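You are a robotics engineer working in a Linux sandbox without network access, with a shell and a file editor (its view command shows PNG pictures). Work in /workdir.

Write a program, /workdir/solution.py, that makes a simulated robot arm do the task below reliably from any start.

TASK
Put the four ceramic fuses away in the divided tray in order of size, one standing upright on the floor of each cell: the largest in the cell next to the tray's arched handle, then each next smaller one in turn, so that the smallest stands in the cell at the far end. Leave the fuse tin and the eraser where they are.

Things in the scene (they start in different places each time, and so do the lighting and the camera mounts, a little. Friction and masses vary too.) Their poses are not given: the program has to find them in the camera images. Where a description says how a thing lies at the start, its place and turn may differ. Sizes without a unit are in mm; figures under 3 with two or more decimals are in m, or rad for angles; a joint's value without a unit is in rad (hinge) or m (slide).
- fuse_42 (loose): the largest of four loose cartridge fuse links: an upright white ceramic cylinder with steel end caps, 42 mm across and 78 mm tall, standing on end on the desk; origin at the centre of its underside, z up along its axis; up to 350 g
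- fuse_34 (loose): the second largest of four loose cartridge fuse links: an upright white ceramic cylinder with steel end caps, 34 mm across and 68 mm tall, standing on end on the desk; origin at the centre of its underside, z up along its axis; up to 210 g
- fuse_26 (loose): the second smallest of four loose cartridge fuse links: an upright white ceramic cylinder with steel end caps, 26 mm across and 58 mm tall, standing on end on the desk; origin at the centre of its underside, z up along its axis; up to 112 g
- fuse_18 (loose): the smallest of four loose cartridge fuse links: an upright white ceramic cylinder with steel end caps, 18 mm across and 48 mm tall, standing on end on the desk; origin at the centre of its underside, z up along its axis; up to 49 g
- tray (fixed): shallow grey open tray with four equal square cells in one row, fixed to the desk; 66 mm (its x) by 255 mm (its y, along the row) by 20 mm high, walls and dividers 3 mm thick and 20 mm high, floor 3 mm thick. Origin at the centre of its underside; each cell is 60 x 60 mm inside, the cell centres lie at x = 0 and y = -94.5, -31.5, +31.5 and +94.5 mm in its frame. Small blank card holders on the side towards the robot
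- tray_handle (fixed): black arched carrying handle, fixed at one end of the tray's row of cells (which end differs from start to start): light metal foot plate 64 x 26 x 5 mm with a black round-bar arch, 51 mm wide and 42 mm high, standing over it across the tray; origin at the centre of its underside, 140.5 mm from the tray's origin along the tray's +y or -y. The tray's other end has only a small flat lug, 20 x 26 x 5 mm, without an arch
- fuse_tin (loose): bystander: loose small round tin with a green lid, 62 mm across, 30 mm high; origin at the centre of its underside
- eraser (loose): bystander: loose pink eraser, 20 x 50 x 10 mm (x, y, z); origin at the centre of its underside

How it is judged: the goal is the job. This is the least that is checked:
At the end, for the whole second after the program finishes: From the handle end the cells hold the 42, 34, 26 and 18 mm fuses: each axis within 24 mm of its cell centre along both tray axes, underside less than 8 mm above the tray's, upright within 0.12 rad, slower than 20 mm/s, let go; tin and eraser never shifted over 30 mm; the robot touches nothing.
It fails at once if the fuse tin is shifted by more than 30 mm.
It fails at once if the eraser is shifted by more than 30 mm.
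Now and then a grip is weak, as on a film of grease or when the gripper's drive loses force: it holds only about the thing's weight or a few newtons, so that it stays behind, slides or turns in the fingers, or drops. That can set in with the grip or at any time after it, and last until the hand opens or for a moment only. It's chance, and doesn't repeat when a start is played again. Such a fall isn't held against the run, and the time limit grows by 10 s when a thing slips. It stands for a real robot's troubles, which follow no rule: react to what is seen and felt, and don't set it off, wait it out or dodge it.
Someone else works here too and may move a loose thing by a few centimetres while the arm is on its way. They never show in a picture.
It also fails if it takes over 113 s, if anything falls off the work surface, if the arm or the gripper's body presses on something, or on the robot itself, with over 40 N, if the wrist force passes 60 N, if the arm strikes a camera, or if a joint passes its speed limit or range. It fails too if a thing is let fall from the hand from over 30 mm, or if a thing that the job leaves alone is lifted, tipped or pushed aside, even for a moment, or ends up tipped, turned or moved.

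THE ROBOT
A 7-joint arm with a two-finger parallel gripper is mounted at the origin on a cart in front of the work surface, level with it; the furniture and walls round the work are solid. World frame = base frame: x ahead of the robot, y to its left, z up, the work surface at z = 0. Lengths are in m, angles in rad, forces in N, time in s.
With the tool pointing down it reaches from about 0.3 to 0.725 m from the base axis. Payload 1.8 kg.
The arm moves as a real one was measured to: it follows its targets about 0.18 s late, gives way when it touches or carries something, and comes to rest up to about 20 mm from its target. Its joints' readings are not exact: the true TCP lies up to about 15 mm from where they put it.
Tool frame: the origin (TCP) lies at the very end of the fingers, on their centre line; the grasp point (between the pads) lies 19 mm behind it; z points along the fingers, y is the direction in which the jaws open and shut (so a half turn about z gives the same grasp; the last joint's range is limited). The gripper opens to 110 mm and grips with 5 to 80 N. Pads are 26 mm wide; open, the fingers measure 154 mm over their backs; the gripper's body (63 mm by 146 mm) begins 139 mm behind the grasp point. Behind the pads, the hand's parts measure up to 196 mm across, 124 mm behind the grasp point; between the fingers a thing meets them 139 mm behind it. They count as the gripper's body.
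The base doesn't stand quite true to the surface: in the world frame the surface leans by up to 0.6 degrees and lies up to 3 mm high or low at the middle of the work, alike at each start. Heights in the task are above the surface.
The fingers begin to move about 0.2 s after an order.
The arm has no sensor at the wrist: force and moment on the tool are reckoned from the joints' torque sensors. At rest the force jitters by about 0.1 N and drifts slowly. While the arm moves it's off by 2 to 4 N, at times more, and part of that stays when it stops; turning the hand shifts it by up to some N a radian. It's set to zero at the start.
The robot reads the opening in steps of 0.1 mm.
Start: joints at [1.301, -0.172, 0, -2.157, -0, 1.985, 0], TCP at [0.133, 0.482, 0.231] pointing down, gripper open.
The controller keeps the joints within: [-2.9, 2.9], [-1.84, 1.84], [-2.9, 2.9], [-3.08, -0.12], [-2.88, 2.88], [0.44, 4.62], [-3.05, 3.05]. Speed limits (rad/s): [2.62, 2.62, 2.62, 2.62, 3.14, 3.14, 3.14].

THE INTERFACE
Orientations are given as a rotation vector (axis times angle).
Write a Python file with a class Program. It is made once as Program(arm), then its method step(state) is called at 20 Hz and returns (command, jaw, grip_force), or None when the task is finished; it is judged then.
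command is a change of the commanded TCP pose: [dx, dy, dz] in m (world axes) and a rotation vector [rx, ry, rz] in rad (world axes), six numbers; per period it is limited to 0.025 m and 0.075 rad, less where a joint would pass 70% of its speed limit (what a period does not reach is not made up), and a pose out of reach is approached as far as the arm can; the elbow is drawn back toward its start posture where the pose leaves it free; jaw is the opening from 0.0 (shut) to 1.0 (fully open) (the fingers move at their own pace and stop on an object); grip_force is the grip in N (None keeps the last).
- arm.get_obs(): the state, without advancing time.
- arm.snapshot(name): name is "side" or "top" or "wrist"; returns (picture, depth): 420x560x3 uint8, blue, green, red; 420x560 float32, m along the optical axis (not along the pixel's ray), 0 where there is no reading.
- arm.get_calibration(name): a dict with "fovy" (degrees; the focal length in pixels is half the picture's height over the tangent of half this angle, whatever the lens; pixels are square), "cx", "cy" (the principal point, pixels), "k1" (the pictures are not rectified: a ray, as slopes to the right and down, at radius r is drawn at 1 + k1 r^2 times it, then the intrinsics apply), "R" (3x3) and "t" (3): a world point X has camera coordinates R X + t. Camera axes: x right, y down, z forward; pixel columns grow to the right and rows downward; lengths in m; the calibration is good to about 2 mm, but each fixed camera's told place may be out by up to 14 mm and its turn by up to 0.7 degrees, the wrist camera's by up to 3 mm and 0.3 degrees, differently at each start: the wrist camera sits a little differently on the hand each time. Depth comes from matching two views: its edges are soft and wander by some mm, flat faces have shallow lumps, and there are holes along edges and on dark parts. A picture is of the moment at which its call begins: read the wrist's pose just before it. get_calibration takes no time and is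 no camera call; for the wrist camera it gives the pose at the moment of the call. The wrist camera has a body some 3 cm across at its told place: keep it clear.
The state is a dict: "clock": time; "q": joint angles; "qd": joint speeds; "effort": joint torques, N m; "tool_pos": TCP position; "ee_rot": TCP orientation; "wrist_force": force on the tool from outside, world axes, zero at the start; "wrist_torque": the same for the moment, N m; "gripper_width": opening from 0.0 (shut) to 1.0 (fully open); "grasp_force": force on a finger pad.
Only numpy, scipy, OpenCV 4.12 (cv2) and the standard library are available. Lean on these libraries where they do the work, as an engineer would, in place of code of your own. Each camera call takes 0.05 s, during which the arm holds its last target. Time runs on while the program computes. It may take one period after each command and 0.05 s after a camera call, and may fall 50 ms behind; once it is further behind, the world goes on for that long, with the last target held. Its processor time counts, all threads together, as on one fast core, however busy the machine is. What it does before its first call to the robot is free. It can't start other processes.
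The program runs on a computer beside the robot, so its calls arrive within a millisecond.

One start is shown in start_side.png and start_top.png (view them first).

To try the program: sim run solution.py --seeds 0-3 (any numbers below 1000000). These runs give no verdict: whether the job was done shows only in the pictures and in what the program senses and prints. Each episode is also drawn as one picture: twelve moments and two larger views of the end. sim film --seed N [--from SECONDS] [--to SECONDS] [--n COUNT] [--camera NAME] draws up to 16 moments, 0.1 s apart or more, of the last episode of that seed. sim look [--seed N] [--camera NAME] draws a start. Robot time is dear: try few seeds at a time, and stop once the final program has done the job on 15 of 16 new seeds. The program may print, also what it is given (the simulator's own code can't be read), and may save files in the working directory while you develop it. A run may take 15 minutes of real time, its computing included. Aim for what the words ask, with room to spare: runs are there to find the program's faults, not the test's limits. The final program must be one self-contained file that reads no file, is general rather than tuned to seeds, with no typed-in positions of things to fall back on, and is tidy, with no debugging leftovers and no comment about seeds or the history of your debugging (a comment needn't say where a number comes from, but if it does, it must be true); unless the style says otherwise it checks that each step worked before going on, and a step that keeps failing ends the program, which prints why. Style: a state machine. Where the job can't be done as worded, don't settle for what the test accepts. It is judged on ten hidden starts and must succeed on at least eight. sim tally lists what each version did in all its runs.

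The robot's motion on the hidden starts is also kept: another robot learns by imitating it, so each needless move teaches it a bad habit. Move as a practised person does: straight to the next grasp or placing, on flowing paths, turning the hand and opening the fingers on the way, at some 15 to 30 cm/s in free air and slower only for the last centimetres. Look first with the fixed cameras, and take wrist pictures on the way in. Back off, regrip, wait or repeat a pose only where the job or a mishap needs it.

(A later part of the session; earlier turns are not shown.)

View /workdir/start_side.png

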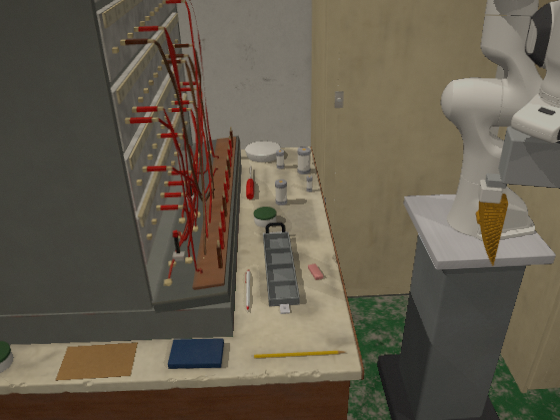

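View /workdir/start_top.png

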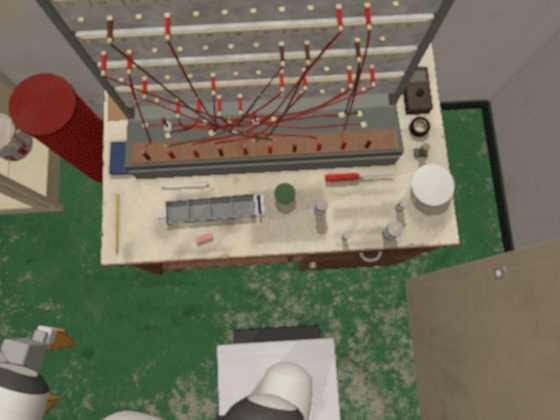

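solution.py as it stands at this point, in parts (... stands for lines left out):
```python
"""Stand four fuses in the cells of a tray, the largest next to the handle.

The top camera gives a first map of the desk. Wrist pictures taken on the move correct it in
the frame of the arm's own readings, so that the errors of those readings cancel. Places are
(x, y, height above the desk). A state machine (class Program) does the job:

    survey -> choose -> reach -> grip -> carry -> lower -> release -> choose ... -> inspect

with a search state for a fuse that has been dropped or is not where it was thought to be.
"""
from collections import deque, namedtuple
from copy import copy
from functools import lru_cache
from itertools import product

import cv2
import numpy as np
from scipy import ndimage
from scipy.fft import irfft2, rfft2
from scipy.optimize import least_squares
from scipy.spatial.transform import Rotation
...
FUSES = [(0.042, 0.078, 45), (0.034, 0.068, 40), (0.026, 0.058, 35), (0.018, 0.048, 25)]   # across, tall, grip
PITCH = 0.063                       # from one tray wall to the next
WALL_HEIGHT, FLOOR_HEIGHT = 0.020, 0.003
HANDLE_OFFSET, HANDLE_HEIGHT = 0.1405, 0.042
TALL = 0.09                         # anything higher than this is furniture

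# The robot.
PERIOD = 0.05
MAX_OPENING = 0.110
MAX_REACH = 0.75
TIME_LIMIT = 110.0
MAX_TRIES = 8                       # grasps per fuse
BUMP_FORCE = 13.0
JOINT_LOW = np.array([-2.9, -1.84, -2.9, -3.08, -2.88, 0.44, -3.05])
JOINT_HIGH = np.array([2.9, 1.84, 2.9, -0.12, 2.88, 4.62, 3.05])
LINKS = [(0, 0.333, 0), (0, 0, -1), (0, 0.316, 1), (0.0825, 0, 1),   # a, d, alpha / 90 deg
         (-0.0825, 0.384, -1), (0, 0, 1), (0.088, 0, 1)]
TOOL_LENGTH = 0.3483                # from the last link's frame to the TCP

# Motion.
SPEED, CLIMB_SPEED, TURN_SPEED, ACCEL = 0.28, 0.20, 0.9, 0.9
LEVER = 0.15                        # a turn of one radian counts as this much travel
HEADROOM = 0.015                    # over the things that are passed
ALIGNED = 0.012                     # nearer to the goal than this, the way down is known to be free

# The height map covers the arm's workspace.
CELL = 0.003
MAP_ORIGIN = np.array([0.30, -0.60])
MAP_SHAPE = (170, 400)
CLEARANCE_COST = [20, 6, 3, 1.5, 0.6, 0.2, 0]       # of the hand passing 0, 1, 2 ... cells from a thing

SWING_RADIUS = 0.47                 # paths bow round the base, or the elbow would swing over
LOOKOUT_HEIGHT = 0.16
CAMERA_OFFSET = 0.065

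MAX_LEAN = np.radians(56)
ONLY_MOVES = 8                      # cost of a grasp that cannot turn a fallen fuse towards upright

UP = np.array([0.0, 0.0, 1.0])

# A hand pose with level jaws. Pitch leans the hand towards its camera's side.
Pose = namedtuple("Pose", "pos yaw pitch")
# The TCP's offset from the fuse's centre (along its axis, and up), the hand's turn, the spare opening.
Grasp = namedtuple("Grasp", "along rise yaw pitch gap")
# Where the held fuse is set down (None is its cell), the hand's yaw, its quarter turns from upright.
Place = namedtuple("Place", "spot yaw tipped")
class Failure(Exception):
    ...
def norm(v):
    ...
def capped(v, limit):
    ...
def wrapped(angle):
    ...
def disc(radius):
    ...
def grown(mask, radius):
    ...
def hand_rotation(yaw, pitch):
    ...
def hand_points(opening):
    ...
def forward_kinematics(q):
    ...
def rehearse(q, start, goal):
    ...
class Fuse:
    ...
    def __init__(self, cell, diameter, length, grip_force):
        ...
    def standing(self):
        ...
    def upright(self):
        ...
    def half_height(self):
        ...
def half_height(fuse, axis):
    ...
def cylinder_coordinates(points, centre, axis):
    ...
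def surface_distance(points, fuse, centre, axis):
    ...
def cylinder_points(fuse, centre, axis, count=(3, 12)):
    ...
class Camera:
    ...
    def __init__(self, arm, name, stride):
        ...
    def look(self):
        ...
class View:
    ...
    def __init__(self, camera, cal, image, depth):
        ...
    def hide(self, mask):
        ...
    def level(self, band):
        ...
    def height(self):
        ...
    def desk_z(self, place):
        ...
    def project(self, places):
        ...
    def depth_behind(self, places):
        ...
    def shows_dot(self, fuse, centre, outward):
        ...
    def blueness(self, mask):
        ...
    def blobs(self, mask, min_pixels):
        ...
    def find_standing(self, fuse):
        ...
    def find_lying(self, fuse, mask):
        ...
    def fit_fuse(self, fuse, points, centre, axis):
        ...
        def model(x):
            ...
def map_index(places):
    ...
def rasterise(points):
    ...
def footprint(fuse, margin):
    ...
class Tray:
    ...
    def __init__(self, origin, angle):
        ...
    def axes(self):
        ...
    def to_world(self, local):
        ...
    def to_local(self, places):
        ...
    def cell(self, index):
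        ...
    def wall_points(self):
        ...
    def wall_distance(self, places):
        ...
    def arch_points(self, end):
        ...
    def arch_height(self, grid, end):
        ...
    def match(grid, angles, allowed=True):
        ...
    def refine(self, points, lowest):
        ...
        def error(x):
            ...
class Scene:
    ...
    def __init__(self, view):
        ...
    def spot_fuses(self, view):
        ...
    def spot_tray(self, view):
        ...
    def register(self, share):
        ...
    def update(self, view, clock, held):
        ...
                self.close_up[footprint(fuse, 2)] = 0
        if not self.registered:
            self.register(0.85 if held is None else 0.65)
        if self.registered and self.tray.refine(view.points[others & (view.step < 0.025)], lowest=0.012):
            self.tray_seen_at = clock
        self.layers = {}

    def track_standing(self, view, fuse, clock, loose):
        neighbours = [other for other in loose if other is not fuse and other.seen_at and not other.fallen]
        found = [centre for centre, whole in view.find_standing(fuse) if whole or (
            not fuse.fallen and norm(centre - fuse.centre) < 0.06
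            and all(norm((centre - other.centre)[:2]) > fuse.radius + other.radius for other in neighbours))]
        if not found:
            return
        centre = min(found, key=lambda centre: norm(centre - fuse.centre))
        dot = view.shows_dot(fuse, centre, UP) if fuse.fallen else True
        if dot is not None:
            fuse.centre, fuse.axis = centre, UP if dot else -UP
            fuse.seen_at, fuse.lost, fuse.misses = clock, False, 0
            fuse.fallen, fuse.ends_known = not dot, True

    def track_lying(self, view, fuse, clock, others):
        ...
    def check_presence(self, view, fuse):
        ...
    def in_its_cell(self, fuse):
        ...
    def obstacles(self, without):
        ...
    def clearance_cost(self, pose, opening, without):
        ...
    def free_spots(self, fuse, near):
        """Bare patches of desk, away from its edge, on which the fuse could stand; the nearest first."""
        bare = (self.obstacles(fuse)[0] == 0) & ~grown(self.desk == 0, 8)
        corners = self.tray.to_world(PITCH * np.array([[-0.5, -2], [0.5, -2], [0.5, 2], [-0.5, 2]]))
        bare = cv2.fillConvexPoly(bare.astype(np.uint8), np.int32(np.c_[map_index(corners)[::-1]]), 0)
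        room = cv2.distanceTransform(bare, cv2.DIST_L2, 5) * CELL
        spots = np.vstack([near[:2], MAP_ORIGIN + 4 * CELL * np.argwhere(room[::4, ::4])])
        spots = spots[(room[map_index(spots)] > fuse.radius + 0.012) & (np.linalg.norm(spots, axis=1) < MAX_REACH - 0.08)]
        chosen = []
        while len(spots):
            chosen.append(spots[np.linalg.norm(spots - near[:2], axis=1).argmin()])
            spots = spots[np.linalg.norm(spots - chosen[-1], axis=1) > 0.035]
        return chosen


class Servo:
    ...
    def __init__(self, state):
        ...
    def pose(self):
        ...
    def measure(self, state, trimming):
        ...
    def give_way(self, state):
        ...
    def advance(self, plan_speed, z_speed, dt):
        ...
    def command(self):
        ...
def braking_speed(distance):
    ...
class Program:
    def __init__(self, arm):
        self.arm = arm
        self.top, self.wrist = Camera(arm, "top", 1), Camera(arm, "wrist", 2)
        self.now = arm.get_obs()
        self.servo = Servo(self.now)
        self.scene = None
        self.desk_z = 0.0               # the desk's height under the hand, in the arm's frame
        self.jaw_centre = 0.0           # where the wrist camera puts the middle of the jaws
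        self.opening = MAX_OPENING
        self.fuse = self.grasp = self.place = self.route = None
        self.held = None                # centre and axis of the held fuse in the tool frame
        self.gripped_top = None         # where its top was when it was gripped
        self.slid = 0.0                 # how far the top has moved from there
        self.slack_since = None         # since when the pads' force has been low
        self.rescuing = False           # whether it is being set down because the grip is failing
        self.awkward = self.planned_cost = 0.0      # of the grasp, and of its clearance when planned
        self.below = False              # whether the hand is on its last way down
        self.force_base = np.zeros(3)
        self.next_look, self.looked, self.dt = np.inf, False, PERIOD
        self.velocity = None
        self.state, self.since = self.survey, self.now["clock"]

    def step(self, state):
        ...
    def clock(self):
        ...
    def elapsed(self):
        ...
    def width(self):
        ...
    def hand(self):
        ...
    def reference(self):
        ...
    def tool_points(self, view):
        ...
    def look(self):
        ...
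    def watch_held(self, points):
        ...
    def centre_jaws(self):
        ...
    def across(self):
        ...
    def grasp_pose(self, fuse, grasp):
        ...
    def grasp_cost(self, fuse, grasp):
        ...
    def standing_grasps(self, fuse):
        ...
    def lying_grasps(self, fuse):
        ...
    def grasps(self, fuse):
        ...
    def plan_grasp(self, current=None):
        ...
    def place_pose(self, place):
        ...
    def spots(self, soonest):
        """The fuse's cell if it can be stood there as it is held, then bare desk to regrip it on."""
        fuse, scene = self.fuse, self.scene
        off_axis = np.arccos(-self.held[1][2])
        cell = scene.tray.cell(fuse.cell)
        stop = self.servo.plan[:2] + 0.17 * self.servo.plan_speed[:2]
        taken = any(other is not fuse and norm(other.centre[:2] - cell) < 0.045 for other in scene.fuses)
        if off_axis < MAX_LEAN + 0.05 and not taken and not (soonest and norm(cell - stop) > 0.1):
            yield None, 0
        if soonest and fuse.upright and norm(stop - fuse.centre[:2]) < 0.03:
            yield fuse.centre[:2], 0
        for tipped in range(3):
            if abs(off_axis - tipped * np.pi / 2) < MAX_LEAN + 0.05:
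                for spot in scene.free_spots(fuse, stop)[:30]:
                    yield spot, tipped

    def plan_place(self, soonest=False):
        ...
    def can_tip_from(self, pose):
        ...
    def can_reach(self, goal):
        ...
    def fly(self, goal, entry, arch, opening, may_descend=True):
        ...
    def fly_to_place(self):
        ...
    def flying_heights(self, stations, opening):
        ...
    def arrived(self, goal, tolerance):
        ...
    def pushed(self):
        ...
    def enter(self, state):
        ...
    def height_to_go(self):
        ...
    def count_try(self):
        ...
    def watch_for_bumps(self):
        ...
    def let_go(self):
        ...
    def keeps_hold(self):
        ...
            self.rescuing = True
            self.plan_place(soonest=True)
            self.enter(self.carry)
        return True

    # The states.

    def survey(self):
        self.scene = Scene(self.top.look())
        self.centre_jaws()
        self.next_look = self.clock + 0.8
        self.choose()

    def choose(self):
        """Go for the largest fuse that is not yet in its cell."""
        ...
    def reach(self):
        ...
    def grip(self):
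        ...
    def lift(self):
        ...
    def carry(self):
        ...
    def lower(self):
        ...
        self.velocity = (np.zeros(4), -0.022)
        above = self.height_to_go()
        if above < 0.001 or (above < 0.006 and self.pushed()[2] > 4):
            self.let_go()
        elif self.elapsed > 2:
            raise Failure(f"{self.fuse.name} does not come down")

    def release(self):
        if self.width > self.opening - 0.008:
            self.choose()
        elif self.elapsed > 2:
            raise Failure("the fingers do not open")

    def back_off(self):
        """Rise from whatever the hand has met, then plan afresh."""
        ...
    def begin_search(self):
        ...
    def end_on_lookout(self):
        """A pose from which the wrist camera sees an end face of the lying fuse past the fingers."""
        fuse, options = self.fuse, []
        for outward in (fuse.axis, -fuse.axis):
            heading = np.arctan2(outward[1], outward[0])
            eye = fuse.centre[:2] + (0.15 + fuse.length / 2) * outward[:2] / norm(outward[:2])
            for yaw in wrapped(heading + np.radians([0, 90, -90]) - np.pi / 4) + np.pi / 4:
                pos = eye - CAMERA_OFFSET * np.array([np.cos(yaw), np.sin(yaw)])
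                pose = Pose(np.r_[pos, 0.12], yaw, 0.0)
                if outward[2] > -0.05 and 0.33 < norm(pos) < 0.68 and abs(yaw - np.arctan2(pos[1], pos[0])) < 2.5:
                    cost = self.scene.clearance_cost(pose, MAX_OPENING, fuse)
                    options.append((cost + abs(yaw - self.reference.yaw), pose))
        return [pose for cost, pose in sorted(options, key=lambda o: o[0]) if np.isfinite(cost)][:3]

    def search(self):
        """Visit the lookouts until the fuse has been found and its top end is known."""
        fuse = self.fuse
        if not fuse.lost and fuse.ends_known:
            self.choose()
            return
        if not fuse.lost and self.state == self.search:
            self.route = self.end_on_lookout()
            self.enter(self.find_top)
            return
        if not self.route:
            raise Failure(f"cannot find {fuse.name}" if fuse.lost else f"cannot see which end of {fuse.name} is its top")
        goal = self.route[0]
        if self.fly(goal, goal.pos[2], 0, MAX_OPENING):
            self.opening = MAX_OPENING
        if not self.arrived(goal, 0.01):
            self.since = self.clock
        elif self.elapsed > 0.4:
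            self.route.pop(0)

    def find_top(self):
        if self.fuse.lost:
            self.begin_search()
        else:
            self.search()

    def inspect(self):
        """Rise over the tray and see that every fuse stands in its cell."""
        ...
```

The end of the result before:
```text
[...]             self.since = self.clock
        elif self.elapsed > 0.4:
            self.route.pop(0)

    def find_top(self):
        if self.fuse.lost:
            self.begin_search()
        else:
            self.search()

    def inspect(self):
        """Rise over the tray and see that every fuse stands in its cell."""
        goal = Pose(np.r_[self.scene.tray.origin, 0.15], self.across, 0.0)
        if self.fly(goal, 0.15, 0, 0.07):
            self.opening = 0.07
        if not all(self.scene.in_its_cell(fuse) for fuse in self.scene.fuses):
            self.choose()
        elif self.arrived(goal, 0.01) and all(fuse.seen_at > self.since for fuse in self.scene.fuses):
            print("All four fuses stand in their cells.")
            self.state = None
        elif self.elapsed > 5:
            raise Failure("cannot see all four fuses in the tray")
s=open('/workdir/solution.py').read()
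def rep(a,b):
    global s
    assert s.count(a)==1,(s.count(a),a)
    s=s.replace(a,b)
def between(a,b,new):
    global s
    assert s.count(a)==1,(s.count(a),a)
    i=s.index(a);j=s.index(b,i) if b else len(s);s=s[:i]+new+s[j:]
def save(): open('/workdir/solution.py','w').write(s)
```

```bash
cd /workdir && cat > dev/e9.py <<'EOF'
exec(open('dev/ed.py').read())
import re
between('    survey -> choose -> reach','"""\nfrom collections','''    survey -> choose -> reach -> grip -> lift -> carry -> lower -> release -> choose ... -> inspect

Three more states deal with mishaps: back_off after a bump, search for a fuse that has been
dropped or is not where it was thought to be, and find_top for one that has fallen over.
''')
s=re.sub(r'\bPITCH\b','SPACING',s)
rep('SPACING = 0.063                       #','SPACING = 0.063                     #')
between('SWING_RADIUS = 0.47','UP = np.array','')
rep('''MAX_TRIES = 8 ''','''CAMERA_OFFSET = 0.065               # of the wrist camera from the tool's axis
MAX_TRIES = 8 ''')
rep('''the way down is known to be free
''','''the way down is known to be free
SWING_RADIUS = 0.47                 # paths bow round the base, or the elbow would swing over
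LOOKOUT_HEIGHT = 0.16               # of the TCP in a search
MAX_LEAN = np.radians(56)           # of the hand, when it stands a fallen fuse up
''')
rep('''cells from a thing
''','''cells from a thing
ONLY_MOVES = 8                      # cost of a grasp that cannot turn a fallen fuse towards upright
''')
rep('        self.arm = arm\n        self.top','        self.top')
rep('''        spots = spots[(room[map_index(spots)] > fuse.radius + 0.012) & (np.linalg.norm(spots, axis=1) < MAX_REACH - 0.08)]
''','''        spots = spots[room[map_index(spots)] > fuse.radius + 0.012]
        spots = spots[np.linalg.norm(spots, axis=1) < MAX_REACH - 0.08]
''')
rep('''raise Failure(f"cannot find {fuse.name}" if fuse.lost else f"cannot see which end of {fuse.name} is its top")''',
'''raise Failure(f"cannot find {fuse.name}" if fuse.lost else f"cannot tell which way up {fuse.name} is")''')
rep('"""A pose from which','"""Poses from which')
rep('np.arccos(-self.held[1][2])','np.arccos(np.clip(-self.held[1][2], -1, 1))')
rep('''        if not self.arrived(goal, 0.01):
            self.since = self.clock
        elif self.elapsed > 0.4:
            self.route.pop(0)
''','''        self.looks_taken = self.looks_taken + self.looked if self.arrived(goal, 0.01) else 0
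        if self.looks_taken >= 2 or self.elapsed > 8:
            self.route.pop(0)
            self.since, self.looks_taken = self.clock, 0
''')
rep('''        self.velocity = None
''','''        self.looks_taken = 0            # at the present lookout
        self.velocity = None
''')
rep('''    def survey(self):
''','''    def survey(self):
        """Map the desk from the top camera."""
''')
rep('''    def release(self):
''','''    def release(self):
        """Stay until the fingers have opened."""
''')
rep('''    def find_top(self):
''','''    def find_top(self):
        """Search on round a fallen fuse, unless it has been lost again."""
''')
rep('''    def track_standing(self, view, fuse, clock, loose):
''','''    def track_standing(self, view, fuse, clock, loose):
        """Follow a fuse that stands on end; one that has fallen must show which end is up."""
''')
save()
EOF
python3 dev/e9.py && awk 'length>120{print FILENAME": "FNR": "length}' solution.py; python3 -m pyflakes solution.py 2>&1 | head; sed -n 1,66p solution.py; sim run solution.py --seeds 100-103
```

```text
"""Stand four fuses in the cells of a tray, the largest next to the handle.

The top camera gives a first map of the desk. Wrist pictures taken on the move correct it in
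the frame of the arm's own readings, so that the errors of those readings cancel. Places are
(x, y, height above the desk). A state machine (class Program) does the job:

    survey -> choose -> reach -> grip -> lift -> carry -> lower -> release -> choose ... -> inspect

Three more states deal with mishaps: back_off after a bump, search for a fuse that has been
dropped or is not where it was thought to be, and find_top for one that has fallen over.
"""
from collections import deque, namedtuple
from copy import copy
from functools import lru_cache
from itertools import product

import cv2
import numpy as np
from scipy import ndimage
from scipy.fft import irfft2, rfft2
from scipy.optimize import least_squares
from scipy.spatial.transform import Rotation

# The things.
FUSES = [(0.042, 0.078, 45), (0.034, 0.068, 40), (0.026, 0.058, 35), (0.018, 0.048, 25)]   # across, tall, grip
SPACING = 0.063                     # from one tray wall to the next
WALL_HEIGHT, FLOOR_HEIGHT = 0.020, 0.003
HANDLE_OFFSET, HANDLE_HEIGHT = 0.1405, 0.042
TALL = 0.09                         # anything higher than this is furniture

# The robot.
PERIOD = 0.05
MAX_OPENING = 0.110
MAX_REACH = 0.75
TIME_LIMIT = 110.0
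CAMERA_OFFSET = 0.065               # of the wrist camera from the tool's axis
MAX_TRIES = 8                       # grasps per fuse
BUMP_FORCE = 13.0
JOINT_LOW = np.array([-2.9, -1.84, -2.9, -3.08, -2.88, 0.44, -3.05])
JOINT_HIGH = np.array([2.9, 1.84, 2.9, -0.12, 2.88, 4.62, 3.05])
LINKS = [(0, 0.333, 0), (0, 0, -1), (0, 0.316, 1), (0.0825, 0, 1),   # a, d, alpha / 90 deg
         (-0.0825, 0.384, -1), (0, 0, 1), (0.088, 0, 1)]
TOOL_LENGTH = 0.3483                # from the last link's frame to the TCP

# Motion.
SPEED, CLIMB_SPEED, TURN_SPEED, ACCEL = 0.28, 0.20, 0.9, 0.9
LEVER = 0.15                        # a turn of one radian counts as this much travel
HEADROOM = 0.015                    # over the things that are passed
ALIGNED = 0.012                     # nearer to the goal than this, the way down is known to be free
SWING_RADIUS = 0.47                 # paths bow round the base, or the elbow would swing over
LOOKOUT_HEIGHT = 0.16               # of the TCP in a search
MAX_LEAN = np.radians(56)           # of the hand, when it stands a fallen fuse up

# The height map covers the arm's workspace.
CELL = 0.003
MAP_ORIGIN = np.array([0.30, -0.60])
MAP_SHAPE = (170, 400)
CLEARANCE_COST = [20, 6, 3, 1.5, 0.6, 0.2, 0]       # of the hand passing 0, 1, 2 ... cells from a thing
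ONLY_MOVES = 8                      # cost of a grasp that cannot turn a fallen fuse towards upright

UP = np.array([0.0, 0.0, 1.0])

# A hand pose with level jaws. Pitch leans the hand towards its camera's side.
Pose = namedtuple("Pose", "pos yaw pitch")
# The TCP's offset from the fuse's centre (along its axis, and up), the hand's turn, the spare opening.
Grasp = namedtuple("Grasp", "along rise yaw pitch gap")
seed 100: ran (31.67 s, 0.22 s of it while the program computed)
  peaks (forces smoothed over 0.04 s; joint_speed as a share of its limit): {'wrist_N': 4.61, 'joint_speed': 0.31}
  printed:
    All four fuses stand in their cells.
seed 101: ran (31.77 s, 0.12 s of it while the program computed)
  peaks (forces smoothed over 0.04 s; joint_speed as a share of its limit): {'wrist_N': 5.72, 'joint_speed': 0.33}
  printed:
    All four fuses stand in their cells.
seed 102: ran (31.62 s, 0.23 s of it while the program computed)
  peaks (forces smoothed over 0.04 s; joint_speed as a share of its limit): {'wrist_N': 5.57, 'joint_speed': 0.46}; upsets: ['fuse_42 was moved 26 mm at 2.6 s']
  printed:
    All four fuses stand in their cells.
seed 103: ran (30.57 s, 0.12 s of it while the program computed)
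  peaks (forces smoothed over 0.04 s; joint_speed as a share of its limit): {'wrist_N': 4.17, 'joint_speed': 0.34}; upsets: ['fuse_42 was moved 18 mm at 2.9 s']
  printed:
    All four fuses stand in their cells.
seed 100 drawn, picture: /workdir/pics/film_42_100.png
seed 101 drawn, picture: /workdir/pics/film_42_101.png
seed 102 drawn, picture: /workdir/pics/film_42_102.png
seed 103 drawn, picture: /workdir/pics/film_42_103.png
4 run
```

View /workdir/pics/film_42_100.png

View /workdir/pics/film_42_102.png

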